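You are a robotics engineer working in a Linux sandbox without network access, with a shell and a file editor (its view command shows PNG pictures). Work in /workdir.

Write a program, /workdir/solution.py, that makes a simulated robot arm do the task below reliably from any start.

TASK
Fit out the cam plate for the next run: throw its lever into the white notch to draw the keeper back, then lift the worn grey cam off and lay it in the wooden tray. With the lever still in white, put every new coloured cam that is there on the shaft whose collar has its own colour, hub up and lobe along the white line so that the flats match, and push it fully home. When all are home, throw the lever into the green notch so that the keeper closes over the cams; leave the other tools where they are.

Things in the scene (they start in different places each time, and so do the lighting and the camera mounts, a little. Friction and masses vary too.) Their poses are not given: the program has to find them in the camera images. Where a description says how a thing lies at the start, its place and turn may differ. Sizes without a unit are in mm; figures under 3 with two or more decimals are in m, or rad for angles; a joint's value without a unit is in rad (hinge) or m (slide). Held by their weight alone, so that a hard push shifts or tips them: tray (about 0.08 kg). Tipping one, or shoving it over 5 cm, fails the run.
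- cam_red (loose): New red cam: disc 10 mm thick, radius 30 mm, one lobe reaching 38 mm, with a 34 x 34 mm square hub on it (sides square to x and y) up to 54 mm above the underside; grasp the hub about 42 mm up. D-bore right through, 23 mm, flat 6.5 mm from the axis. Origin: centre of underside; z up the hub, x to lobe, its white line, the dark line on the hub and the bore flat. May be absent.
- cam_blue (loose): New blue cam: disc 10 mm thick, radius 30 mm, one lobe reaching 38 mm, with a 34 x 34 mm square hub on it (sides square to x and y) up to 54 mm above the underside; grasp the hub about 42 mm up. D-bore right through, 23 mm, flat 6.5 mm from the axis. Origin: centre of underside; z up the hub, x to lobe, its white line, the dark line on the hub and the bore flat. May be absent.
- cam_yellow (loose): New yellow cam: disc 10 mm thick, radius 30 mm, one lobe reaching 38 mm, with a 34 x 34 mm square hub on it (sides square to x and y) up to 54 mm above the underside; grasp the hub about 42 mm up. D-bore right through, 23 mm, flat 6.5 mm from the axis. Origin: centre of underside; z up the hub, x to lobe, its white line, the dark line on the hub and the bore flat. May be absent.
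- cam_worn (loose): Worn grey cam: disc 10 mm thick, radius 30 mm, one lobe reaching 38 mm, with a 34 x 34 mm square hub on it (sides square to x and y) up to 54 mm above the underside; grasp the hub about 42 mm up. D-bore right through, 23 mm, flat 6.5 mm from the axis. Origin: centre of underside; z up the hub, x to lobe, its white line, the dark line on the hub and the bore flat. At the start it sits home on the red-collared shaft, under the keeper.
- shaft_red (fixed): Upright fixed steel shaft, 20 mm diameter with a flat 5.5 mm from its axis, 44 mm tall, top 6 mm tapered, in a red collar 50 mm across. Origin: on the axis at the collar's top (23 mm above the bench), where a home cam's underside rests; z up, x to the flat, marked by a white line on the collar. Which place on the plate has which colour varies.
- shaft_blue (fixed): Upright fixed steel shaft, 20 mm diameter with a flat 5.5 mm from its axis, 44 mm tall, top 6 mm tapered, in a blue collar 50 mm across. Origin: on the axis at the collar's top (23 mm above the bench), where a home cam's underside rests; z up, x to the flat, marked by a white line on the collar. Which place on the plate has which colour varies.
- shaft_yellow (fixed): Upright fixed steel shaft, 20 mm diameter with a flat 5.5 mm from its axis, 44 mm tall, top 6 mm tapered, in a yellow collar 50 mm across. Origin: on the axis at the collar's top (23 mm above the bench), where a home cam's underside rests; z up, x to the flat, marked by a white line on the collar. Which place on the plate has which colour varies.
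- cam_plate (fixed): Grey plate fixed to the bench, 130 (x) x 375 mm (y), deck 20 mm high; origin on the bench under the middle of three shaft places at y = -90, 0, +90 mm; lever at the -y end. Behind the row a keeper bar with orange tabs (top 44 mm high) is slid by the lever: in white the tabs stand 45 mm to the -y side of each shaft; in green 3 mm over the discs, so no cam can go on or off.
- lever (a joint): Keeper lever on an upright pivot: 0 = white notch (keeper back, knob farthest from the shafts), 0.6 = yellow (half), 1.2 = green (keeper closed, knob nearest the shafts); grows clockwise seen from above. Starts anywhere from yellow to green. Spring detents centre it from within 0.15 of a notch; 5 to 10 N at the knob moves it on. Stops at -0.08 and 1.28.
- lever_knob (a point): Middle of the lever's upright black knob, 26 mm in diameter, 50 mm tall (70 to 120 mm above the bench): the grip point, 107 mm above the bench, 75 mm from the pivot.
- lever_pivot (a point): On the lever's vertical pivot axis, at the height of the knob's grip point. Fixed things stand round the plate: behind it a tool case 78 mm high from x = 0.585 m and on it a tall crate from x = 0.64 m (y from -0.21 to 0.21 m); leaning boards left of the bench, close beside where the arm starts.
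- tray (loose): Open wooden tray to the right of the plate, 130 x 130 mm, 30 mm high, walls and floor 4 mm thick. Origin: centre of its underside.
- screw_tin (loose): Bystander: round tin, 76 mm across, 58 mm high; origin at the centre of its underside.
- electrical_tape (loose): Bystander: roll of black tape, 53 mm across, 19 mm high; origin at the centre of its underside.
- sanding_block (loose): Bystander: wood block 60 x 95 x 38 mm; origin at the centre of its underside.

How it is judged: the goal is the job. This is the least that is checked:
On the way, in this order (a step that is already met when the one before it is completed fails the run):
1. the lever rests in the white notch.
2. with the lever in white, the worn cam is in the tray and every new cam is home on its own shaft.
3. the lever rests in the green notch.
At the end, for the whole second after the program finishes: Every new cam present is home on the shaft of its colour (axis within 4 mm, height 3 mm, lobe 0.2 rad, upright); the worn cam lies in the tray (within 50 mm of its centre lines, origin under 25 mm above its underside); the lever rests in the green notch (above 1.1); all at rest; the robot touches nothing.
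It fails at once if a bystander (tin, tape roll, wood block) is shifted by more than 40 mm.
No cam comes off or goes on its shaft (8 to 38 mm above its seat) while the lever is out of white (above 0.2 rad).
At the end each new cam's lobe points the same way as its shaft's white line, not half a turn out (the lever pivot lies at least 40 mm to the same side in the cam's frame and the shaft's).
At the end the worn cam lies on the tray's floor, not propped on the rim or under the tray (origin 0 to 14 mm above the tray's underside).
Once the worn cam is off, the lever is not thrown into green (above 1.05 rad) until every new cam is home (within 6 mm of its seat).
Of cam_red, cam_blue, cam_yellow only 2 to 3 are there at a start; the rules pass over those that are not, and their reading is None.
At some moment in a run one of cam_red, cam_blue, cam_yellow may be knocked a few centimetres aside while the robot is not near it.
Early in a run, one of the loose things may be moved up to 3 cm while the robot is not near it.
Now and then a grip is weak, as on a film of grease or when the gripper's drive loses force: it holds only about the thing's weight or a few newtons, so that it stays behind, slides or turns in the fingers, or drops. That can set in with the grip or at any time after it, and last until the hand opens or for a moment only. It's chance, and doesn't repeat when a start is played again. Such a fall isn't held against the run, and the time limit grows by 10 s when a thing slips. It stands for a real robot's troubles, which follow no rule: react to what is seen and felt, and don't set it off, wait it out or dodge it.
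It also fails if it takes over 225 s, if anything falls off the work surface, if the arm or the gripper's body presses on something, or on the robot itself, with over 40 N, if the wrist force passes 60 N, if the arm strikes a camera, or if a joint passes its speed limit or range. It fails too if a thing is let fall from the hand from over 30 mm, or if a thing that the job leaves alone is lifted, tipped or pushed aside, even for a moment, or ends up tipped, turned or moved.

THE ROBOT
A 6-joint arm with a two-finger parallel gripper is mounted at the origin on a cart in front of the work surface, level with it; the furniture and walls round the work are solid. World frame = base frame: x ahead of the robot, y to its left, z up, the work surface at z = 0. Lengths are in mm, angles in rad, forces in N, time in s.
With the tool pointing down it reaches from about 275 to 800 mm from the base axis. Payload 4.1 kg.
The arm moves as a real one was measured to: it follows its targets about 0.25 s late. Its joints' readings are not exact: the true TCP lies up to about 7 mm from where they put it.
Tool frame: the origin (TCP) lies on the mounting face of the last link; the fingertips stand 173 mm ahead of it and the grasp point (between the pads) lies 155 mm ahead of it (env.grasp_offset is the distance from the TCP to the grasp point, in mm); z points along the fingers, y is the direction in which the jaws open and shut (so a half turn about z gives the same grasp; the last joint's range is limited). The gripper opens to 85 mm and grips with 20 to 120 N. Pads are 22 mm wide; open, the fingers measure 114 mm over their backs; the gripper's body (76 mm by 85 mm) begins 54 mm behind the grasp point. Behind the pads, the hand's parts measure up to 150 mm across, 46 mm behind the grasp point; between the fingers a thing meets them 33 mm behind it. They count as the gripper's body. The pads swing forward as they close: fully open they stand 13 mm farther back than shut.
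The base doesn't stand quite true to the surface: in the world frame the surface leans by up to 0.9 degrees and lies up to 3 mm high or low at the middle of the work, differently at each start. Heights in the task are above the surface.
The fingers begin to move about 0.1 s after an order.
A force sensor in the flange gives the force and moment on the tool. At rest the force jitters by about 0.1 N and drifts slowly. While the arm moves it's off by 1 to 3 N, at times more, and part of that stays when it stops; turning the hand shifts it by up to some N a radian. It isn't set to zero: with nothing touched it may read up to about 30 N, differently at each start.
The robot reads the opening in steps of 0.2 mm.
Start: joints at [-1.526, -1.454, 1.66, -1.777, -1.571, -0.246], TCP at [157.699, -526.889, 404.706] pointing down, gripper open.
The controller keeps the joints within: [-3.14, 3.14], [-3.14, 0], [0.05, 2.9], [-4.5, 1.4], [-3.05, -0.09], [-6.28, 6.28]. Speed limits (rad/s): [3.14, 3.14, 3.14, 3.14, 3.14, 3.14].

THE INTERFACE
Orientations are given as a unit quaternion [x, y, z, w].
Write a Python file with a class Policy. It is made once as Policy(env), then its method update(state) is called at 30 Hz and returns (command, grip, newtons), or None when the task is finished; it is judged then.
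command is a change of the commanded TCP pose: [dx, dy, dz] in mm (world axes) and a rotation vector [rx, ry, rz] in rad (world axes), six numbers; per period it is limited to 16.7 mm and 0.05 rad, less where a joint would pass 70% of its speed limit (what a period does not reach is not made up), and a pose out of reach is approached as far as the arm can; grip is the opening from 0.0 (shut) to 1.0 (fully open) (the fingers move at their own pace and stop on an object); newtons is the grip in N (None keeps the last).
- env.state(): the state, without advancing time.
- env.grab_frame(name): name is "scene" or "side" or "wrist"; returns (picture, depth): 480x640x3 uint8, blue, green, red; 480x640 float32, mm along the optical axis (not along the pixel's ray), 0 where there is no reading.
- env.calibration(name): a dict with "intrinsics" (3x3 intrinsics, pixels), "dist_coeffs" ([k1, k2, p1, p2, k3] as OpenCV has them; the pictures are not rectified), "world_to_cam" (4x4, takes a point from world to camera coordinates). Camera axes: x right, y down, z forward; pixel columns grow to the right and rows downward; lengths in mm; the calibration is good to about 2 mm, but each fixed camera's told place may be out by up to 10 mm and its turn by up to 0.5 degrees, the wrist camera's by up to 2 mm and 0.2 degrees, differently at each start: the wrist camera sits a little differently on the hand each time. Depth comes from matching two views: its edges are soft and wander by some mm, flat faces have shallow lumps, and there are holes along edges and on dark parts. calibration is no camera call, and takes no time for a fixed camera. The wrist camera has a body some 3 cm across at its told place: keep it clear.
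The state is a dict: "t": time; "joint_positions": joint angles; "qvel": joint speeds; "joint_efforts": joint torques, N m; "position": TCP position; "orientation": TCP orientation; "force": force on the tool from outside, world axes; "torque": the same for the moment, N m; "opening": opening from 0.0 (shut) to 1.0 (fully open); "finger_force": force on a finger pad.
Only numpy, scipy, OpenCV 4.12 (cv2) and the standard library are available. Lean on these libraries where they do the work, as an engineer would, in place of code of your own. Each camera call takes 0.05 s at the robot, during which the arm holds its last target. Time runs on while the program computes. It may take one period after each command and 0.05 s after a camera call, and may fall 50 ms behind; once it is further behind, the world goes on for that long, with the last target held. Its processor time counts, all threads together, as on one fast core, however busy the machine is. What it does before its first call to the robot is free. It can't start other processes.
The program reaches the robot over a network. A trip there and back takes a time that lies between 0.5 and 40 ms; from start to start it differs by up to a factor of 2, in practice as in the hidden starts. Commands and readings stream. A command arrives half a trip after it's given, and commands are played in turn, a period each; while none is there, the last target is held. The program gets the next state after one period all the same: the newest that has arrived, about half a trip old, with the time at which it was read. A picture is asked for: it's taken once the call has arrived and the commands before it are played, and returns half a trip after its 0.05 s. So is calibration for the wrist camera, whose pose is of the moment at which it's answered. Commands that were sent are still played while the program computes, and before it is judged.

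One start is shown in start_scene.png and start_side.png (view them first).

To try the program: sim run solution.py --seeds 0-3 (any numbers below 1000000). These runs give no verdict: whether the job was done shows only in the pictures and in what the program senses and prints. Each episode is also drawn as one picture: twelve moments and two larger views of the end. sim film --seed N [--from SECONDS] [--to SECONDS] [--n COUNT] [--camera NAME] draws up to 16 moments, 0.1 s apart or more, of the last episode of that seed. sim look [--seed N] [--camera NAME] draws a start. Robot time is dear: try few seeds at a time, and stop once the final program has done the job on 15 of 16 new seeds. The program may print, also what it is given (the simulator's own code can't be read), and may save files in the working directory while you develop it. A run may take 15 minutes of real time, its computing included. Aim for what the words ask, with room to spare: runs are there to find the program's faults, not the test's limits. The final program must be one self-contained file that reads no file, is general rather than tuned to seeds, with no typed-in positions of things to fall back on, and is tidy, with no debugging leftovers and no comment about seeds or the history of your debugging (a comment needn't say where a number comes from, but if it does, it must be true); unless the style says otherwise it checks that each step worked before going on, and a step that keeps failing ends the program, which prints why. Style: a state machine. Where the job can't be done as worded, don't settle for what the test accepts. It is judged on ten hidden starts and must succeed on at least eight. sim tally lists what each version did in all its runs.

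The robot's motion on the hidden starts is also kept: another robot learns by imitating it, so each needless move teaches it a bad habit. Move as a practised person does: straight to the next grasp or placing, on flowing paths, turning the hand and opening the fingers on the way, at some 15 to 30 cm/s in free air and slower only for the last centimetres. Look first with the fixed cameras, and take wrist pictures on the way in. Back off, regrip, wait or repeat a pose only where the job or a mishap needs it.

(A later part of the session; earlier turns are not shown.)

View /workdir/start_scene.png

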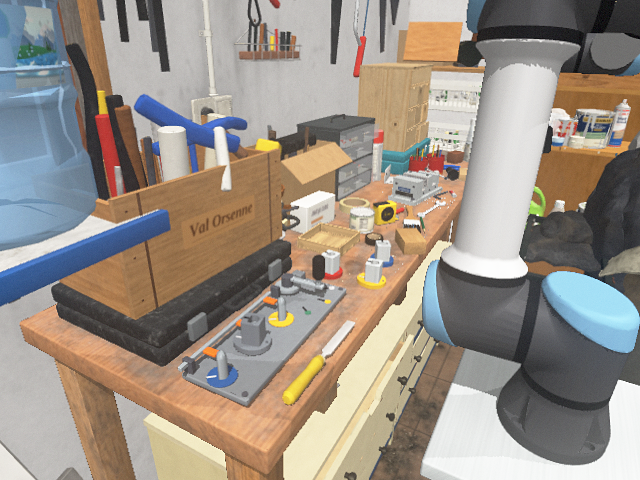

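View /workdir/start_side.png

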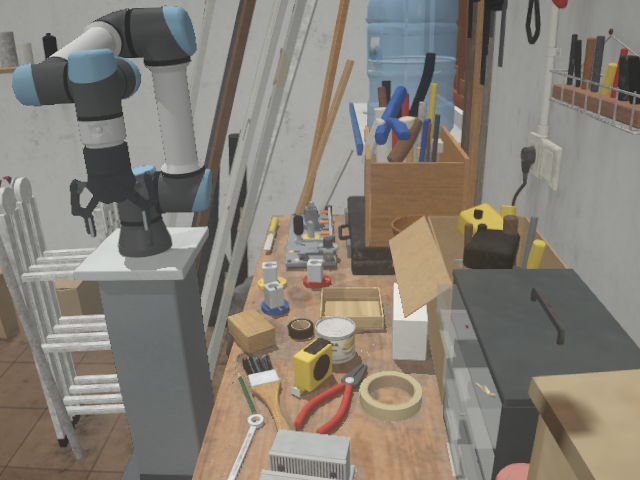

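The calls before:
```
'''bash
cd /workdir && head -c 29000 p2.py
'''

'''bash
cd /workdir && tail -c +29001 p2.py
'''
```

```text


# ---------------------------------------------------------------- motion
#
# The hand frame has its origin at the grasp point, z up away from the fingers, y along the
# jaws' travel and x towards the wrist camera. Its coordinates are (x, y, z, yaw, lean x, lean y).

FAST, RISE, ACCELERATION, TURN_RATE = 270.0, 200.0, 800.0, 1.25
JAW_SPAN, FINGERTIP = 85.0, 18.0
JAW_OFFSET = 1.0        # a gripped hub appears this far to -y in the hand frame
OPEN_FOR_HUB, OPEN_FOR_RIM, OPEN_FOR_KNOB, ROUND_KNOB = 56.0, 28.0, 50.0, 2 * KNOB_R + 2
GRIP_FORCE = 20.0       # light, so that a cam that is stopped short slides in the pads
FEELING = 32.0          # mm/s at which the arm can stop on a touch without a hard push
GIVE = 0.006            # mm a period for each N of side load while a cam is on a shaft
CRUISE_H = 89.0         # clears everything on the bench but the knob
STRAIGHT_LIFT = 50.0    # how far the hand moves straight up or down at either end of a move
SLIDE_ALLOWANCE = 24.0  # added on the way up with a cam, in case it slides down in the fingers
BERTH = 12.0            # kept from the furniture, for the fixed cameras' error
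SHOULDER_BERTH = 200.0  # kept between the arm's wrist and the base axis
CAMERA_R, WRIST_R, WRIST_LINK, WRIST_OFFSET = 20.0, 45.0, 100.0, 133.0
STANDING_LEAN, FITTING_LEAN = 0.9, 0.3
# Boxes round the hand's parts, as (centre, half size) when open for a hub: fingers, links, knuckles, body.
HAND_BOXES = np.array([[(0, 0, 1), (12, 43, 19)], [(0, 0, 30), (20, 60, 10)],
                       [(0, 0, 55), (20, 75, 18)], [(0, 0, 105), (42, 43, 51)]], float)
# The same parts as balls (centre, radius), for keeping off the furniture.
HAND_BALLS = np.array([(0, 22, 10, 22), (0, -22, 10, 22), (0, 48, 55, 27), (0, -48, 55, 27),
                       (0, 0, 85, 45), (0, 0, 125, 45), (0, 0, 170, 42), (0, 0, 220, 42)], float)


def hand_pose(q):
    return pose(q[:3], (q[4], q[5], 0)) @ pose(rotvec=(0, 0, q[3]))


def coordinates(T):
    upright = level_pose((0, 0, 0), 0, T[:3, 2])[:3, :3]
    lean = cv2.Rodrigues(upright)[0].ravel()
    return np.r_[T[:3, 3], yaw_of(upright.T @ T[:3, :3]), lean[:2]]


def wrist_points(T):
    """Points along the middle of the arm's wrist housings, for the hand at pose T."""
    tool = to_world(T, np.array([(0, 0, 160.0), (0, 0, 210), (0, 0, 255), (0, 0, 290)]))
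    radius = max(gap(tool[2], (0, 0)), WRIST_OFFSET)
    sideways = np.r_[heading(bearing(tool[2]) - np.arcsin(WRIST_OFFSET / radius) + np.pi / 2), 0]
    link = np.cross(sideways, T[:3, 2])
    elbow_side = tool[2] - WRIST_LINK * link / np.linalg.norm(link)
    return np.vstack([tool, elbow_side - np.outer((0, 0.5, 1), WRIST_OFFSET * sideways)])


def tcp_pose(state):
    return pose(state["position"], Rotation.from_quat(state["orientation"]).as_rotvec())


def stroke(shift, speed, seconds=0.0):
    """Steps, one a period, of a straight move that speeds up and slows down evenly."""
    length, turn = np.linalg.norm(shift[:3]), np.linalg.norm(shift[3:])
    ramp = max(min(speed / ACCELERATION, np.sqrt(length / ACCELERATION)), min(0.3, np.sqrt(turn / 4)), 0.06)
    run = max(length / speed, turn / TURN_RATE, ramp, seconds - ramp)
    weights = np.convolve(np.ones(int(np.ceil(run * RATE))), np.ones(int(np.ceil(ramp * RATE))))
    return np.outer(weights / weights.sum(), shift)


def curve(shift, early, late):
    """Steps of a level move, bowed towards the robot by so much at its start and its end."""
    u = np.linspace(0, 1, 60)
    line = np.outer(u, shift)
    line[:, 0] -= 3 * u * (1 - u) * ((1 - u) * early + u * late)
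    arc = np.r_[0, np.cumsum(gap(line[1:], line[:-1]) + 1e-6)]
    along = np.r_[0, np.cumsum(stroke(np.r_[arc[-1], 0, 0, shift[3:]], FAST)[:, 0])]
    return np.diff([np.interp(along, arc, column) for column in line.T]).T


def overlay(plan, steps, start=0):
    total = np.zeros((max(len(plan), start + len(steps)), 6))
    total[:len(plan)] = plan
    total[start:start + len(steps)] += steps
    return total


def vertical(rise):
    return np.array([0, 0, rise, 0, 0, 0], float)


class Arm:
    """The commanded hand coordinates and the steps still to be played; moves may overlap."""

    def __init__(self, state, grasp_offset):
        self.flange = pose((0, 0, grasp_offset), (np.pi, 0, 0))
        self.q = coordinates(self.hand(state))
        self.plan = np.zeros((0, 6))

    def hand(self, state):
        return tcp_pose(state) @ np.linalg.inv(self.flange)

    @property
    def goal(self):
        return self.q + self.plan.sum(0)

    def add(self, steps, start=0):
        self.plan = overlay(self.plan, steps, start)

    def then(self, goal, speed, overlap=0):
        self.add(stroke(goal - self.goal, speed), max(len(self.plan) - overlap, 0))

    def halt(self):
        self.plan = self.plan[:0]

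    def foresee(self, plan):
        """The path that the lagging arm would take for a plan."""
        ahead = np.cumsum(overlay(plan, np.zeros((12, 6)), len(plan)), 0)
        return self.q + lfilter([0.22], [1, -0.78], ahead, axis=0)

    def command(self):
        before = hand_pose(self.q) @ self.flange
        if len(self.plan):
            self.q, self.plan = self.q + self.plan[0], self.plan[1:]
        after = hand_pose(self.q) @ self.flange
        turn = Rotation.from_matrix(after[:3, :3] @ before[:3, :3].T).as_rotvec()
        return np.r_[after[:3, 3] - before[:3, 3], turn]


# ---------------------------------------------------------------- the job

class GiveUp(Exception):
    """A step keeps failing, or something that the job needs cannot be found."""


class Policy:
    """State machine. Each state is a generator that yields once a period and returns the next state."""

    ATTEMPTS = 5

    def __init__(self, env):
        self.env = env
        self.state = env.state()
        self.arm = Arm(self.state, env.grasp_offset)
        self.wrist = Camera(env.calibration("wrist"))
        self.mount = np.linalg.inv(self.arm.hand(self.state)) @ self.wrist.pose
        self.fixed = {name: Camera(env.calibration(name)) for name in ("scene", "side")}
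        self.jaws = JAW_SPAN
        self.forces = deque(maxlen=6)   # the latest readings
        self.zero = np.zeros(3)         # their mean when nothing was touched
        self.failures = Counter()
        self.view = None                # the latest view
        self.furniture = None           # points of the tall things behind the work
        self.plate = self.tray = self.pivot = None
        self.lever = None               # the lever's angle
        self.notch = WHITE              # where it is to go next
        self.seats = {}                 # colour: pose of a cam that is home on that shaft
        self.lines_seen = set()         # the seats whose direction has been measured
        self.cams = {}                  # colour: pose, for the cams still to be dealt with
        self.cams_seen = set()          # the cams that the wrist camera has measured
        self.fitted = set()
        self.job = WORN                 # the cam in work
        self.held = None                # its pose in the hand frame
        self.width = 2 * HUB_HALF       # its thickness where it is gripped
        self.states = {
            "survey": self.survey, "reach lever": self.reach_lever, "throw lever": self.throw_lever,
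            "next cam": self.next_cam, "pick": self.pick, "lay in tray": self.lay_in_tray,
            "carry to shaft": self.carry_to_shaft, "push home": self.push_home,
            "find cam": self.find_cam, "pick fallen": self.pick_fallen, "stand up": self.stand_up,
            "withdraw": self.withdraw}
        self.machine = self.run()

    def update(self, state):
        self.state = state
        self.forces.append(np.asarray(state["force"], float))
        if next(self.machine, "finished") == "finished":
            return None
        return self.arm.command(), self.jaws / JAW_SPAN, GRIP_FORCE

    def run(self):
        name = "survey"
        try:
            while name != "done":
                name = yield from self.states[name]()
            print("Done: the cams are home and the keeper is closed.")
        except GiveUp as reason:
            print(f"Stopped in '{name}': {reason}")

    def failed(self, what, then):
        """Count a mishap, and name the state that deals with it."""
        self.failures[what] += 1
        if self.failures[what] >= self.ATTEMPTS:
            raise GiveUp(f"{what}, {self.ATTEMPTS} times")
        print(f"{self.state['t']:.1f} s: {what}")
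        return then

    # ------------------------------------------------------------ senses

    @property
    def hand(self):
        return self.arm.hand(self.state)

    @property
    def opening(self):
        return self.state["opening"] * JAW_SPAN

    @property
    def dropped(self):
        return self.held is not None and self.opening < self.width - 5

    @property
    def hang(self):
        """How far the fingers, or the cam in them, reach below the grasp point."""
        return FINGERTIP if self.held is None else -to_world(self.held, CAM_POINTS)[:, 2].min()

    @property
    def knob(self):
        """Middle of the knob's top."""
        return self.knob_pose(self.lever)[:3] + (0, 0, KNOB_TOP - KNOB_GRIP_H)

    def tare(self):
        self.zero = np.mean(self.forces, 0)

    def to_go(self):
        return gap(self.hand[:3, 3], self.arm.goal)

    def look_fixed(self, name):
        camera = self.fixed[name]
        return View(camera, self.env.grab_frame(name), camera.pose)

    def look(self):
        """Wrist picture, placed where the moving hand was when the exposure began."""
        before = self.env.state()
        frame = self.env.grab_frame("wrist")
        self.state = self.env.state()
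        span = max(self.state["t"] - before["t"], EXPOSURE)
        first, last = coordinates(self.arm.hand(before)), coordinates(self.hand)
        moved = last - first
        moved[3] = wrap(moved[3])
        camera_pose = hand_pose(first + moved * (1 - EXPOSURE / span)) @ self.mount
        self.view = View(self.wrist, frame, camera_pose, self.view.bench)
        if self.cams.keys() - self.cams_seen:
            self.note_cams([T[:3, 3] for colour, T in self.cams.items() if colour not in self.cams_seen])

    def in_sight(self, T):
        """Whether the wrist camera would now see the hub of a cam at T, beyond or between the fingers."""
        x, y, z = to_local(self.hand @ self.mount, to_world(T, np.array([0, 0, HUB_TOP])))
        right, down, size = x / z, y / z, 26 / z
        beyond = abs(right) < 0.75 - size and -0.57 + size < down < 0.17 - size
        return beyond or (abs(right - 0.12) < 0.22 - size and -0.3 < down < 0.42 - size)

    def note_cams(self, near=None, within=50):
        """Update the cams still to be dealt with from the latest view; returns the colours seen."""
        seen = find_cams(self.view, near, within)
        for colour, T in seen.items():
            self.cams_seen.add(colour)
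            if colour in self.cams or (colour != WORN and colour not in self.fitted):
                self.cams[colour] = T
        return seen.keys()

    def note_job(self):
        """Update the cam in work from the latest view, where it was or close by; True if it was seen."""
        found = measure_cam(self.view, self.cams[self.job], 5.0)
        if found and found[1] == self.job:
            self.cams[self.job] = found[0]
            self.cams_seen.add(self.job)
            return True
        return self.job in self.note_cams([self.cams[self.job][:3, 3]], 110)

    def note_fallen(self):
        """Look for the cam in work, lying any way up, among the things that are not accounted for."""
        view = self.view
        pale = (view.saturation < 70) & (view.value > 55)
        layers = np.array([pale if self.job == WORN else view.paint[self.job] > 0, pale])
        loose = view.between(3, 135) & layers.any(0)
        loose[loose] = ~self.is_fixture(view.points[loose])
        if self.job != WORN:
            loose &= cv2.distanceTransform((~(loose & layers[0])).astype(np.uint8), cv2.DIST_L2, 3) < 90
        T = find_any_way_up(view, layers & loose)
        if T is not None:
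            self.cams[self.job] = T
        return T is not None

    def note_seat(self, colour):
        found = find_collar(self.view, colour, self.seats[colour][:3, 3])
        if found:
            position, yaw = found
            if yaw is None:
                yaw = yaw_of(self.seats[colour])
            else:
                self.lines_seen.add(colour)
            self.seats[colour] = level_pose(position, yaw, self.view.normal)
        return found is not None

    def note_lever(self):
        found = find_lever(self.view, self.pivot, yaw_of(self.plate))
        if found:
            self.pivot, self.lever = found
        return found is not None

    def note_tray(self):
        centre = self.tray[:2, 3]
        tray = find_tray(self.view, centre - 130, centre + 130, yaw_of(self.tray) + np.arange(-3, 4) * 0.08)
        found = tray is not None and gap(tray[:2, 3], centre) < 60
        if found:
            self.tray = tray
        return found

    def note_held(self):
        """Measure how the cam sits in the fingers; False if it is not found there."""
        hand = self.view.pose @ np.linalg.inv(self.mount)
        for slid, turned in ((0, 0), (-10, 0), (10, 0), (-20, 0), (-5, 0.3), (-5, -0.3), (-15, 0.3), (-15, -0.3)):
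            found = measure_cam(self.view, hand @ pose((0, 0, slid), (0, turned, 0)) @ self.held, 6.0)
            if found and gap(to_local(hand, to_world(found[0], np.array([0, 0, GRIP_H]))), (0, 0)) < 20:
                self.held = np.linalg.inv(hand) @ found[0]
                return True
        return False

    def is_fixture(self, points):
        """Which points belong to the tool case, to the plate and what is fixed on it, or to the other loose cams."""
        level = self.view.level(self.pivot[:2], 0, yaw_of(self.plate)) @ pose((*-PIVOT_ON_PLATE, 0))
        x, y, z = to_local(level, points).T
        lever = np.linspace(self.pivot, self.knob, 8)
        known = (np.abs(x) < 75) & (PLATE_END - 13 < y) & (y < 130) & (z < SEAT_H + 2)
        known |= (points[:, 0] > CASE_FRONT) & (points[:, 1] > CASE_END)
        known |= (x > 52) & (x < 95) & (z < 50) & (y > -160)
        known |= (gap(points, self.pivot) < 31) & (z < 38)
        known |= (np.abs(x - PIVOT_ON_PLATE[0]) < 17) & (np.abs(y + 238) < 20) & (z < 47)
        known |= (gap(points[:, None], lever).min(1) < 10) & (np.abs(z - PIVOT_TOP + 3) < 6)
        known |= (gap(points, self.pivot) < 16) & (z < PIVOT_TOP + 3) | (gap(points, lever[-1]) < 16)
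        for seat in self.seats.values():
            known |= (gap(points, seat[:3, 3]) < 13) & (z < SEAT_H + SHAFT_LEN + 3)
        others = [T for c, T in self.cams.items() if c != self.job] + [self.seats[c] for c in self.fitted]
        for T in others:
            known |= cam_distance(to_local(T, points)) < 4
        return known

    def is_done(self, T):
        """Whether the cam in work, at pose T, is flat on the tray's floor or home on its shaft."""
        height = self.view.height_of(T[:3, 3])
        if T[2, 2] < np.cos(0.12):
            return False
        if self.job == WORN:
            return np.abs(to_local(self.tray, T[:3, 3])[:2]).max() < 42 and height < TRAY_FLOOR + 4
        off = np.linalg.inv(self.seats[self.job]) @ T
        return gap(off[:3, 3], (0, 0)) < 6 and abs(yaw_of(off)) < 0.25 and abs(height - SEAT_H) < 1.8

    # ------------------------------------------------------------ planning

    def surroundings(self, low, centre, reach):
        """Points above a height that the hand must miss: those in view, the knob, the tray's rim, other cams."""
        side = np.linspace(-TRAY_HALF, TRAY_HALF, 20)
        rim = [(a, b, TRAY_H) for edge in side[[0, -1]] for along in side for a, b in ((edge, along), (along, edge))]
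        knob = np.vstack([ring([KNOB_R], np.arange(12) * np.pi / 6, -z)[:, 0] for z in range(0, 60, 15)])
        cams = [to_world(T, CAM_POINTS[::5]) for colour, T in self.cams.items() if colour != self.job]
        seen = self.view.points[self.view.solid(low, 85)]
        seen = thin(seen[gap(seen, centre) < reach], 1500)
        seen = seen[cam_distance(to_local(self.cams[self.job], seen)) > 7]
        return np.vstack([seen, to_world(self.tray, np.array(rim)), knob + self.knob, *cams])

    def clearance(self, T, points, jaws=OPEN_FOR_HUB):
        """Room that hand, camera and wrist have at hand pose T, among the points and the fixed things."""
        halves = HAND_BOXES[:, 1] - np.outer((0.5, 0.4, 0.25, 0), (0, OPEN_FOR_HUB - jaws, 0))
        outside = np.abs(to_local(T, points)[:, None] - HAND_BOXES[:, 0]) - halves
        room = (np.linalg.norm(np.maximum(outside, 0), axis=2) + np.minimum(outside.max(2), 0)).min()
        eye, wrist = (T @ self.mount)[:3, 3], wrist_points(T)
        return min(room, cdist([eye], points).min() - CAMERA_R - 5, cdist(wrist, points).min() - WRIST_R - 15,
                   self.furniture.query(wrist)[0].min() - WRIST_R - 5, gap(wrist[-1], (0, 0)) - SHOULDER_BERTH,
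                   self.furniture_room([T, T @ pose((0, 0, 70))]).min() - BERTH + 5)

    def furniture_room(self, poses):
        """For each hand pose, the distance of the hand and its camera from the furniture."""
        balls = np.vstack([HAND_BALLS, np.r_[self.mount[:3, 3], CAMERA_R]])
        centres = np.array([to_world(T, balls[:, :3]) for T in poses])
        return (np.minimum(self.furniture.query(centres, distance_upper_bound=90)[0], 90) - balls[:, 3]).min(1)

    def spare_room(self, path, berth):
        """By how much a path stays further from the furniture than `berth`, or than its own ends do."""
        room = self.furniture_room([hand_pose(q) for q in path[::2]])
        return room.min() - min(berth, room[0] - 1, room[-1] - 1)

    def headroom(self, path, start, goal):
        """Least z of the grasp point along a path, for the hand and what hangs in it."""
        hang, knob = self.hang, self.knob
        out, left = gap(path, start), gap(path, goal)
        leaving = start[2] + STRAIGHT_LIFT + out + (0 if self.held is None else SLIDE_ALLOWANCE)
        least = np.minimum(self.view.at(goal, CRUISE_H + hang)[2], np.minimum(leaving, goal[2] + STRAIGHT_LIFT + left))
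        least[gap(path, knob) < KNOB_R + LOBE_R + 14] = knob[2] + hang + 10
        arrived = (left < 5) & (np.abs(path[:, 3] - goal[3]) < 0.15)
        return np.where((out < 1.5) | arrived, -np.inf, least)

    def is_clear(self, plan, start, goal, after=0):
        path = self.arm.foresee(plan)[after:]
        return np.all(path[:, 2] >= self.headroom(path, start, goal))

    def travel(self, goal, short=0.0):
        """Plan one flowing move: up, across and down to `short` above the goal, overlapping where there is room."""
        arm = self.arm
        arm.halt()
        start = arm.q
        options = []
        for early, late in sorted(product((0, 40, 80, 130, 190), repeat=2), key=sum):
            across = curve((goal - start) * (1, 1, 0, 1, 1, 1), early, late)
            path = arm.foresee(across)
            top = max(self.headroom(path, start, goal).max() + 4, start[2], goal[2])
            path[:, 2] = min(top, self.knob[2] + GRIP_H)
            options.append((self.spare_room(path, BERTH + 5), across, top))
            if options[-1][0] >= 0:
                break
        _, across, top = max(options, key=lambda option: option[0])
        up = stroke(vertical(top - start[2]), RISE)
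        for delay in range(len(up) + 8):
            arm.plan = overlay(up, across, delay)
            if self.is_clear(arm.plan, start, goal):
                break
        self.plan_descent(start, goal, short)

    def plan_descent(self, start, goal, short=0.0):
        """Come down as early as there is room, but not so as to arrive before the move across ends."""
        arm = self.arm
        before = arm.plan
        down = stroke(vertical(goal[2] + short - arm.goal[2]), RISE)
        sinking = np.flatnonzero(before[:, 2] < -1.5)
        first = max(len(before) - len(down), sinking[-1] - 4 if len(sinking) else 0, 0)
        for delay in range(first, len(before) + 10):
            arm.plan = overlay(before, down, delay)
            if self.is_clear(arm.plan, start, goal, delay):
                break

    def steer(self, start, goal):
        """Bend the move under way towards a better known goal."""
        arm = self.arm
        shift = (goal - arm.goal) * (1, 1, 0, 1, 1, 1)
        moving = np.flatnonzero(np.abs(arm.plan[:, :2]).sum(1) > 1e-6)
        arm.add(stroke(shift, FAST / 2, moving[-1] / RATE if len(moving) else 0.2))
        if gap(shift, (0, 0)) > 6 and not self.is_clear(arm.plan, start, goal):
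            arm.plan[:, 2] = np.maximum(arm.plan[:, 2], 0)
            arm.plan = arm.plan[:np.flatnonzero(arm.plan.any(1))[-1] + 1]
        self.plan_descent(start, goal)
        if abs(shift[3]) > 0.3 and self.spare_room(arm.foresee(arm.plan), BERTH - 3) < 0:
            self.travel(goal)

    def grasp_pose(self, heading_for=None):
        """The one of the hub's four grips that has room at both ends and needs the least turning."""
        cam = self.cams[self.job]
        obstacles = self.surroundings(self.view.height_of(cam[:3, 3]) + GRIP_H - FINGERTIP + 1, cam[:3, 3], 90)
        # Until the cam has been seen afresh, points near it may be the cam itself.
        obstacles = obstacles[gap(obstacles, cam[:3, 3]) > (30 if heading_for is not None else 60)]
        options = []
        for quarter in range(4):
            grip = pose((0, 0, GRIP_H), (0, 0, quarter * np.pi / 2)) @ pose((0, JAW_OFFSET, 0))
            q = coordinates(cam @ grip)
            room, turning = self.clearance(cam @ grip, obstacles), abs(q[3])
            if heading_for is not None:
                turning += abs(q[3] - heading_for)
            if self.job != WORN:
                at_shaft = yaw_of(self.seats[self.job] @ grip)
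                turning += abs(at_shaft) + abs(at_shaft - q[3])
            options.append((turning + 0.6 * (quarter > 0) + 2 * max(5 - room, 0), q))
        return min(options, key=lambda option: option[0])[1]

    def fallen_grip(self):
        """Hand pose, opening and gripped width for a tilted or lying cam: by the hub, or by the disc's rim."""
        cam = self.cams[self.job]
        around = self.surroundings(-5, cam[:3, 3], 110)
        disc = to_world(cam, CAM_POINTS[CAM_POINTS[:, 2] < DISC_H + 0.5][::4])
        grips = []
        for turn, tip in product(np.arange(4) * np.pi / 2, np.arange(-5, 6) * 0.2):
            side = cam @ pose(rotvec=(0, 0, turn))
            for back in (0, 6):
                T = side @ pose((0, 0, GRIP_H), (0, tip, 0)) @ pose((0, JAW_OFFSET, back))
                grips.append((3 * abs(tip) + 0.15 * back, T, OPEN_FOR_HUB, 2 * HUB_HALF, np.vstack([around, disc])))
            reach = FINGERTIP + 1.5 + HUB_HALF * np.cos(tip) + HUB_HALF * np.sin(abs(tip))
            for flip in (0, np.pi) if abs(tip) < 0.3 else ():
                T = side @ pose((0, 0, DISC_H / 2), (0, 0, tip)) @ pose(rotvec=(np.pi / 2, 0, 0))
                T = T @ pose(rotvec=(0, 0, flip)) @ pose((0, JAW_OFFSET, reach))
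                grips.append((2.5 + 6 * abs(tip), T, OPEN_FOR_RIM, DISC_H, around))
        options = []
        for cost, T, jaws, width, obstacles in grips:
            lean = np.arccos(np.clip(T[2, 2], -1, 1))
            if lean < 0.8:
                room = min(self.clearance(T @ pose((0, 0, way)), obstacles, jaws) for way in (0, 25, 60))
                if room > -3:
                    options.append((cost + 2 * lean + 0.4 * abs(yaw_of(T)) + max(4 - room, 0), T, jaws, width))
        if not options:
            raise GiveUp(f"there is no room to grip the {self.job} cam as it lies")
        return min(options, key=lambda option: option[0])[1:]

    def standing_pose(self):
        """Hand pose that puts the held cam on a free spot of the bench, near enough upright to settle so."""
        axis = self.held[:3, 2]
        lean = min(np.arccos(np.clip(axis[2], -1, 1)), STANDING_LEAN)
        tip = pose(rotvec=(*-lean * heading(bearing(axis) + np.pi / 2), 0))
        here = self.arm.goal
        obstacles = self.surroundings(7, here, 300)
        level = self.view.points[self.view.between(-3, 3)]
        bench, things = cKDTree(thin(level, 4000)[:, :2]), cKDTree(obstacles[:, :2])
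        round_it = ring([45], np.arange(8) * np.pi / 4, 0)[:, 0, :2]
        options = []
        for offset in product(range(-60, 181, 10), range(-200, 161, 10)):
            stands = here[:2] + offset
            free = things.query(stands)[0] - DISC_R
            unseen = bench.query(round_it + stands)[0].max()
            if free < 5 or unseen > 25:
                continue
            for towards in bearing(stands) + np.linspace(-2.5, 2.5, 13):
                T = self.view.level(stands, 0, towards + np.pi - bearing(axis)) @ tip
                cam = T @ self.held
                shape = to_world(cam, CAM_POINTS)
                foot = shape[shape[:, 2].argmin()]
                settles = foot[:2] + DISC_R * heading(towards) if cam[2, 2] < 0.99 else cam[:2, 3]
                T[:3, 3] += T[:3, 3] - (*settles, foot[2])
                room = min(self.clearance(T, obstacles), free)
                in_view = to_world(T, np.array([0, 0, 160]))[1] > max(here[1] - 240, AREA[0, 1] + 40)
                if room > 3 and in_view:
                    options.append((max(20 - room, 0) + 0.3 * max(unseen, 8) + abs(yaw_of(T) - here[3]), T))
        if not options:
            raise GiveUp(f"there is no room to stand the {self.job} cam up")
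        return min(options, key=lambda option: option[0])[1]

    def knob_pose(self, angle):
        yaw = yaw_of(self.plate) + YELLOW - angle
        T = self.view.level(self.pivot[:2] - LEVER_R * heading(yaw), KNOB_GRIP_H, yaw)
        return coordinates(T @ pose((0, JAW_OFFSET, 0)))

    def tray_pose(self, lift):
        """Hand over the tray, turned no further than it takes to keep off the furniture."""
        spot = self.tray[:2, 3] - (8, 0)
        yaws = np.arange(0, 1.7, 0.1)
        poses = [self.view.level(spot, TRAY_FLOOR, yaw + yaw_of(self.held)) @ np.linalg.inv(self.held) for yaw in yaws]
        room = np.minimum(self.furniture_room(poses), self.furniture_room([pose((0, 0, 70)) @ T for T in poses]))
        return coordinates(poses[np.argmax(np.minimum(room, BERTH + 10) - 3 * yaws)]) + vertical(lift)

    def shaft_pose(self, lift, back=0.0):
        T = self.seats[self.job] @ pose((0, 0, lift)) @ np.linalg.inv(self.held)
        q = coordinates(T @ pose((-back, 0, 0)))
        if abs(q[3]) > 2.6:
            q[3] = self.arm.goal[3] + wrap(q[3] - self.arm.goal[3])
        return q

    # ------------------------------------------------------------ actions

    def give_way(self):
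        """Let the hand drift with a side load, so that a cam does not bind on a shaft."""
        load = (self.forces[-1] - self.zero) * (1, 1, 0)
        size = np.linalg.norm(load)
        if size > 4:
            self.arm.add(np.r_[load * GIVE * min(size - 4, 30) / size, 0, 0, 0][None])

    def until(self, condition, soft=False):
        """Let the plan play until a condition holds or the arm is at rest; False if the cam is dropped."""
        idle = 0
        while not (condition() or self.dropped) and idle < 15:
            idle = 0 if len(self.arm.plan) else idle + 1
            if soft:
                self.give_way()
            yield
        return not self.dropped

    def near(self, distance):
        return (yield from self.until(lambda: self.to_go() < distance))

    def is_at_goal(self, slack):
        return len(self.arm.plan) < 6 and np.linalg.norm(self.hand[:3, 3] - self.arm.goal[:3]) < slack

    def arrive(self, slack):
        return (yield from self.until(lambda: self.is_at_goal(slack)))

    def guarded(self, limit, slack, soft=False):
        """Play the plan out, or stop where the hand is pushed up by `limit`; True on such a touch."""
        def touched():
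            return (self.forces[-1] - self.zero)[2] > limit

        self.tare()
        yield from self.until(lambda: touched() or self.is_at_goal(slack), soft)
        if not touched():
            return False
        self.arm.halt()
        self.arm.add(vertical(min(self.hand[2, 3] - self.arm.q[2] + 0.5, 15))[None])
        yield
        return True

    def set_down(self, limit, soft=False):
        """Play out a move that ends on a surface, feeling a little further if it is not met."""
        if not (yield from self.guarded(limit, 0.5, soft)) and not self.dropped:
            self.arm.then(self.arm.goal - vertical(5), 15)
            yield from self.guarded(limit / 2, 1.5, soft)

    def carry(self, goal, there):
        """Take the cam towards goal() until there(); False if it is dropped.

        The grip is check
```

```text
ed on the way up and after any loss of finger force."""
        self.travel(goal())
        lifted, doubtful = self.hand[2, 3] + SHAFT_LEN, True
        if not (yield from self.until(lambda: self.hand[2, 3] > lifted or there(), soft=True)):
            return False
        while not (there() or self.dropped):
            if self.state["finger_force"] < GRIP_FORCE / 2:
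                doubtful = True
            elif doubtful:
                hang, doubtful = self.hang, False
                self.look()
                if self.note_held() and self.hang > hang + 5:
                    self.travel(goal())
            yield
        return not self.dropped

    def grip(self, width):
        """Finish the approach and close on the cam; if that goes wrong, let go again and return False."""
        jaws, self.width = self.jaws, width
        if not (yield from self.guarded(10, 4)):
            self.tare()
            self.jaws = 0.0
            openings = deque(maxlen=3)
            for tick in range(2 * RATE):
                yield
                openings.append(self.opening)
                if tick > 8 and np.ptp(openings) < 0.3:
                    break
            if abs(self.opening - width) < 4:
                self.held = np.linalg.inv(hand_pose(self.arm.q)) @ self.cams[self.job]
                return True
        yield from self.release(jaws)
        return False

    def release(self, jaws):
        """Open the fingers, taking a picture of the result while they move."""
        self.jaws, self.held = jaws, None
        for _ in range(5):
            yield
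        self.look()
        for _ in range(RATE):
            if self.opening > jaws - 10:
                break
            yield

    def rise_to(self, height):
        self.arm.halt()
        self.arm.then(self.arm.q + vertical(max(height - self.view.height_of(self.arm.q), 0)), RISE)
        return (yield from self.arrive(4))

    def lost(self):
        self.cams[self.job] = self.hand @ self.held
        self.held = None
        self.arm.halt()
        return self.failed(f"{self.job} cam slipped out of the fingers", "find cam")

    def deliver(self):
        """The state that goes on with the cam just gripped."""
        if self.held[2, 2] < np.cos(FITTING_LEAN):
            return "stand up"
        return "lay in tray" if self.job == WORN else "carry to shaft"

    def let_go_and_check(self):
        cam = self.cams[self.job] = self.hand @ self.held
        yield from self.release(OPEN_FOR_HUB)
        if not (self.note_job() and self.is_done(self.cams[self.job])):
            self.cams[self.job] = cam
            return self.failed(f"{self.job} cam not seen in its place", "find cam")
        return self.tick_off()

    def tick_off(self):
        del self.cams[self.job]
        if self.job != WORN:
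            self.fitted.add(self.job)
        return "next cam"

    # ------------------------------------------------------------ states

    def survey(self):
        """Get the layout from the fixed cameras."""
        yield
        scene = self.view = self.look_fixed("scene")
        knob = sketch_knob(scene)
        layout = None if knob is None else sketch_plate(scene, knob)
        if layout is None:
            return self.failed("plate or lever not seen", "survey")
        self.plate, places = layout
        self.pivot = to_world(self.plate, np.r_[PIVOT_ON_PLATE, PIVOT_TOP])
        self.lever = YELLOW - wrap(bearing(self.pivot[:2] - knob) - yaw_of(self.plate))
        self.seats = {c: self.plate @ pose((0, PITCH * place, SEAT_H)) for c, place in places.items()}
        past_plate = AREA[1, 0], to_world(self.plate, np.array([0, PLATE_END, 0]))[1]
        self.tray = find_tray(scene, AREA[0], np.array(past_plate), np.arange(-8, 8) * np.pi / 32)
        if self.tray is None:
            return self.failed("tray not seen", "survey")
        side = self.look_fixed("side")
        tall = [view.points[view.between(85, 450) & (view.points[..., 0] > CASE_FRONT + 15)] for view in (scene, side)]
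        behind_crate = tall[1][tall[1][:, 1] < CASE_END - 20]
        self.furniture = cKDTree(np.vstack([thin(tall[0], 6000), thin(behind_crate, 3000)]))
        self.cams = {WORN: self.seats["red"]}
        for view, colour in product((scene, side), COLOURS):
            spot = None if colour in self.cams else sketch_cam(view, colour, self.plate)
            if spot is not None:
                self.cams[colour] = scene.level(spot, 0, 0)
        return "reach lever"

    def reach_lever(self):
        """Bring the open fingers down round the knob, looking at the cams and the lever on the way."""
        start, self.jaws = self.arm.q, OPEN_FOR_KNOB
        self.travel(self.knob_pose(self.lever), short=STRAIGHT_LIFT)
        if WORN in self.cams:
            yield from self.near(230)
            self.look()
        seen = False
        for distance in (110, 45, 5):
            yield from self.near(distance)
            self.look()
            if self.note_lever():
                seen = True
                self.steer(start, self.knob_pose(self.lever))
            if seen and distance < 100:
                break
        if not seen:
            yield from self.rise_to(KNOB_TOP + 90)
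            return self.failed("lever not seen", "reach lever")
        if (yield from self.guarded(12, 8)):
            yield from self.rise_to(KNOB_TOP + 50)
            return self.failed("fingers bumped beside the knob", "reach lever")
        return "throw lever"

    def throw_lever(self):
        """Take the knob round its arc, held with a little play so that the stiff arm cannot strain it."""
        self.jaws = ROUND_KNOB
        yield from self.until(lambda: self.opening < ROUND_KNOB + 12)
        sweep = self.notch - self.lever
        share = np.r_[0, np.cumsum(stroke(np.array([1.0, 0, 0, sweep, 0, 0]), FAST)[:, 0])]
        self.arm.add(np.diff([self.knob_pose(self.lever + sweep * s) for s in share], axis=0))
        yield from self.until(lambda: self.is_at_goal(2.5) or np.linalg.norm(self.forces[-1] - self.zero) > 35)
        if len(self.arm.plan) > 5:
            self.arm.halt()
            self.arm.then(coordinates(self.hand), FAST)
        yield from self.release(OPEN_FOR_KNOB)
        if not self.note_lever() or abs(self.lever - self.notch) > 0.12:
            yield from self.rise_to(KNOB_TOP + 35)
            self.look()
            if not self.note_lever() or abs(self.lever - self.notch) > 0.12:
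                return self.failed("lever not in its notch", "reach lever")
        return "next cam" if self.notch == WHITE else "withdraw"

    def next_cam(self):
        """The worn cam first, then the new ones nearest first, so that none is carried over another."""
        yield from ()
        if not self.cams:
            self.notch = GREEN
            return "reach lever"
        self.job = WORN if WORN in self.cams else min(self.cams, key=lambda c: gap(self.cams[c][:3, 3], self.knob))
        return "pick"

    def pick(self):
        """Reach for the cam's hub, and come down on it only once it has been seen again on the way."""
        start, self.jaws = self.arm.q, OPEN_FOR_HUB
        self.travel(self.grasp_pose(), short=STRAIGHT_LIFT)
        seen, within = False, 150
        while within > 0:
            cam = self.cams[self.job]
            yield from self.until(lambda: self.to_go() < (within if self.in_sight(cam) else min(within, 30)))
            distance = self.to_go()
            self.look()
            if self.note_job():
                seen = True
                self.steer(start, self.grasp_pose(self.arm.goal[3]))
            if self.job == WORN:
                for colour in ("blue", "yellow"):
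                    self.note_seat(colour)
            within = 0 if distance < (70 if seen else 8) else 0.3 * distance
        if not seen:
            return self.failed(f"{self.job} cam not where it was", "find cam")
        if not (yield from self.grip(2 * HUB_HALF)):
            return self.failed(f"{self.job} cam missed", "find cam")
        if self.job == WORN and gap(self.cams[WORN][:3, 3], self.seats["red"][:3, 3]) < 20:
            self.seats["red"] = level_pose(self.cams[WORN][:3, 3], yaw_of(self.cams[WORN]), self.view.normal)
            self.lines_seen.add("red")
        return self.deliver()

    def lay_in_tray(self):
        """Carry the worn cam over, checking on the tray and the new cams, and set it down on the floor."""
        start = self.arm.q
        if not (yield from self.carry(lambda: self.tray_pose(14), lambda: self.to_go() < 170)):
            return self.lost()
        self.look()
        self.note_tray()
        self.steer(start, self.tray_pose(14))
        yield
        self.note_cams()
        if not (yield from self.near(40)):
            return self.lost()
        self.look()
        self.note_held()
        self.note_tray()
        self.steer(start, self.tray_pose(14))
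        self.arm.then(self.arm.goal - vertical(15), FEELING, overlap=3)
        yield from self.set_down(5)
        if self.dropped:
            return self.lost()
        if self.view.height_of((self.hand @ self.held)[:3, 3]) > TRAY_H - 8:
            yield from self.rise_to(CRUISE_H + 80)
            return self.failed("worn cam met something above the tray's floor", "lay in tray")
        return (yield from self.let_go_and_check())

    def carry_to_shaft(self):
        """Come in from a little behind the shaft, so that one picture shows collar and held cam."""
        line_behind = abs(yaw_of(self.held)) > 2
        retrying = gap(self.arm.q, self.seats[self.job][:3, 3]) < 40
        back = 60 if line_behind or retrying else 28
        if not (yield from self.carry(lambda: self.shaft_pose(SHAFT_LEN + 30, back), lambda: len(self.arm.plan) < 3)):
            return self.lost()
        self.arm.then(self.shaft_pose(SHAFT_LEN + 8), 70, overlap=2)
        look_at = len(self.arm.plan) - 9
        if not (yield from self.until(lambda: len(self.arm.plan) < look_at)):
            return self.lost()
        self.look()
        if not self.note_held():
            return self.failed(f"{self.job} cam sits askew in the fingers", "stand up")
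        if self.deliver() == "stand up":
            return self.failed(f"{self.job} cam has turned in the fingers", "stand up")
        if not (self.note_seat(self.job) and self.job in self.lines_seen):
            yield from self.arrive(4)
            return self.failed(f"{self.job} collar or its line not seen", "carry to shaft")
        self.arm.add(stroke(self.shaft_pose(SHAFT_LEN + 8) - self.arm.goal, 120, 0.25))
        return "push home"

    def push_home(self):
        """Slide the cam down its shaft, giving way sideways, until it is felt to stop."""
        self.arm.then(self.shaft_pose(-1.5), FEELING, overlap=2)
        yield from self.set_down(6, soft=True)
        if self.dropped:
            return self.lost()
        if self.view.height_of((self.hand @ self.held)[:3, 3]) > SEAT_H + 15:
            self.tare()
            return self.failed(f"{self.job} cam caught on its shaft", "carry to shaft")
        return (yield from self.let_go_and_check())

    def find_cam(self):
        """Look for the cam in work: from straight above first, then along the bench."""
        self.jaws = OPEN_FOR_HUB
        yield from self.rise_to(150)
        self.look()
        if self.job not in self.note_cams():
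            x, y = self.cams[self.job][:2, 3]
            for shift in (0, -140, 140, -280, 280):
                yield from self.look_from_above((x, y + shift))
                if self.job in self.note_cams():
                    break
                if self.note_fallen():
                    return "pick fallen"
                if self.job != WORN and self.job not in self.cams_seen:
                    print(f"There is no {self.job} cam after all.")
                    del self.cams[self.job]
                    return "next cam"
            else:
                raise GiveUp(f"{self.job} cam not found")
        return self.tick_off() if self.is_done(self.cams[self.job]) else "pick"

    def look_from_above(self, spot):
        xy = np.clip(np.subtract(spot, (35, 0)), AREA[0] + 40, (self.plate[0, 3], AREA[1, 1] - 100))
        self.travel(coordinates(self.view.level(xy, 205, 0)))
        yield from self.arrive(1.5)
        self.look()

    def pick_fallen(self):
        """Grip a tilted or lying cam, coming in along the fingers."""
        if gap(self.cams[self.job][:3, 3], self.view.pose[:3, 3]) > 110:
            yield from self.look_from_above(self.cams[self.job][:2, 3])
            self.note_fallen()
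        if gap(self.cams[self.job][:3, 3], self.tray[:3, 3]) < 150:
            self.note_tray()
        T, self.jaws, width = self.fallen_grip()
        outside = coordinates(T @ pose((0, 0, 100)))
        self.arm.then(outside + vertical(max(self.arm.goal[2] - outside[2] - 40, 0)), RISE)
        self.arm.then(coordinates(T @ pose((0, 0, 45))), RISE, overlap=4)
        self.arm.then(coordinates(T), 45, overlap=4)
        yield from self.until(lambda: np.linalg.norm(self.hand[:3, 3] - T[:3, 3]) < 50)
        if not (yield from self.grip(width)):
            self.arm.then(outside, RISE)
            yield from self.arrive(10)
            return self.failed(f"fallen {self.job} cam missed", "find cam")
        self.arm.then(self.arm.goal + vertical(30), 60)
        if not (yield from self.arrive(10)):
            return self.lost()
        return self.deliver()

    def stand_up(self):
        """Put a crookedly held cam down on the open bench, leaning the hand so that it settles hub up."""
        over_bench = to_world(self.plate, np.array([-45, PLATE_END - 125, 0]))
        above = coordinates(self.view.level(over_bench, 200, 0))
        self.travel(above)
        if not (yield from self.arrive(3)):
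            return self.lost()
        self.look()
        self.note_cams()
        self.note_tray()
        T = self.standing_pose()
        goal = coordinates(T)
        self.arm.then(np.r_[goal[:2], above[2], goal[3], above[4:]], RISE)
        self.arm.then(goal + vertical(90), 100, overlap=4)
        self.arm.then(goal + vertical(20), 120, overlap=4)
        if not (yield from self.arrive(6)):
            return self.lost()
        self.arm.then(goal - vertical(12), 22)
        yield from self.guarded(5, 1.0)
        if self.dropped:
            return self.lost()
        self.cams[self.job] = self.hand @ self.held
        yield from self.release(self.width + 22)
        self.arm.then(coordinates(hand_pose(self.arm.goal) @ pose((0, 0, 60))), 80)
        self.arm.then(self.arm.goal + vertical(70), RISE, overlap=4)
        self.arm.then(np.r_[goal[:2], above[2] - 20, goal[3], above[4:]], 100, overlap=4)
        yield from self.arrive(4)
        return self.failed(f"{self.job} cam had to be stood up", "find cam")

    def withdraw(self):
        yield from self.rise_to(KNOB_TOP + 45)
        return "done"
```

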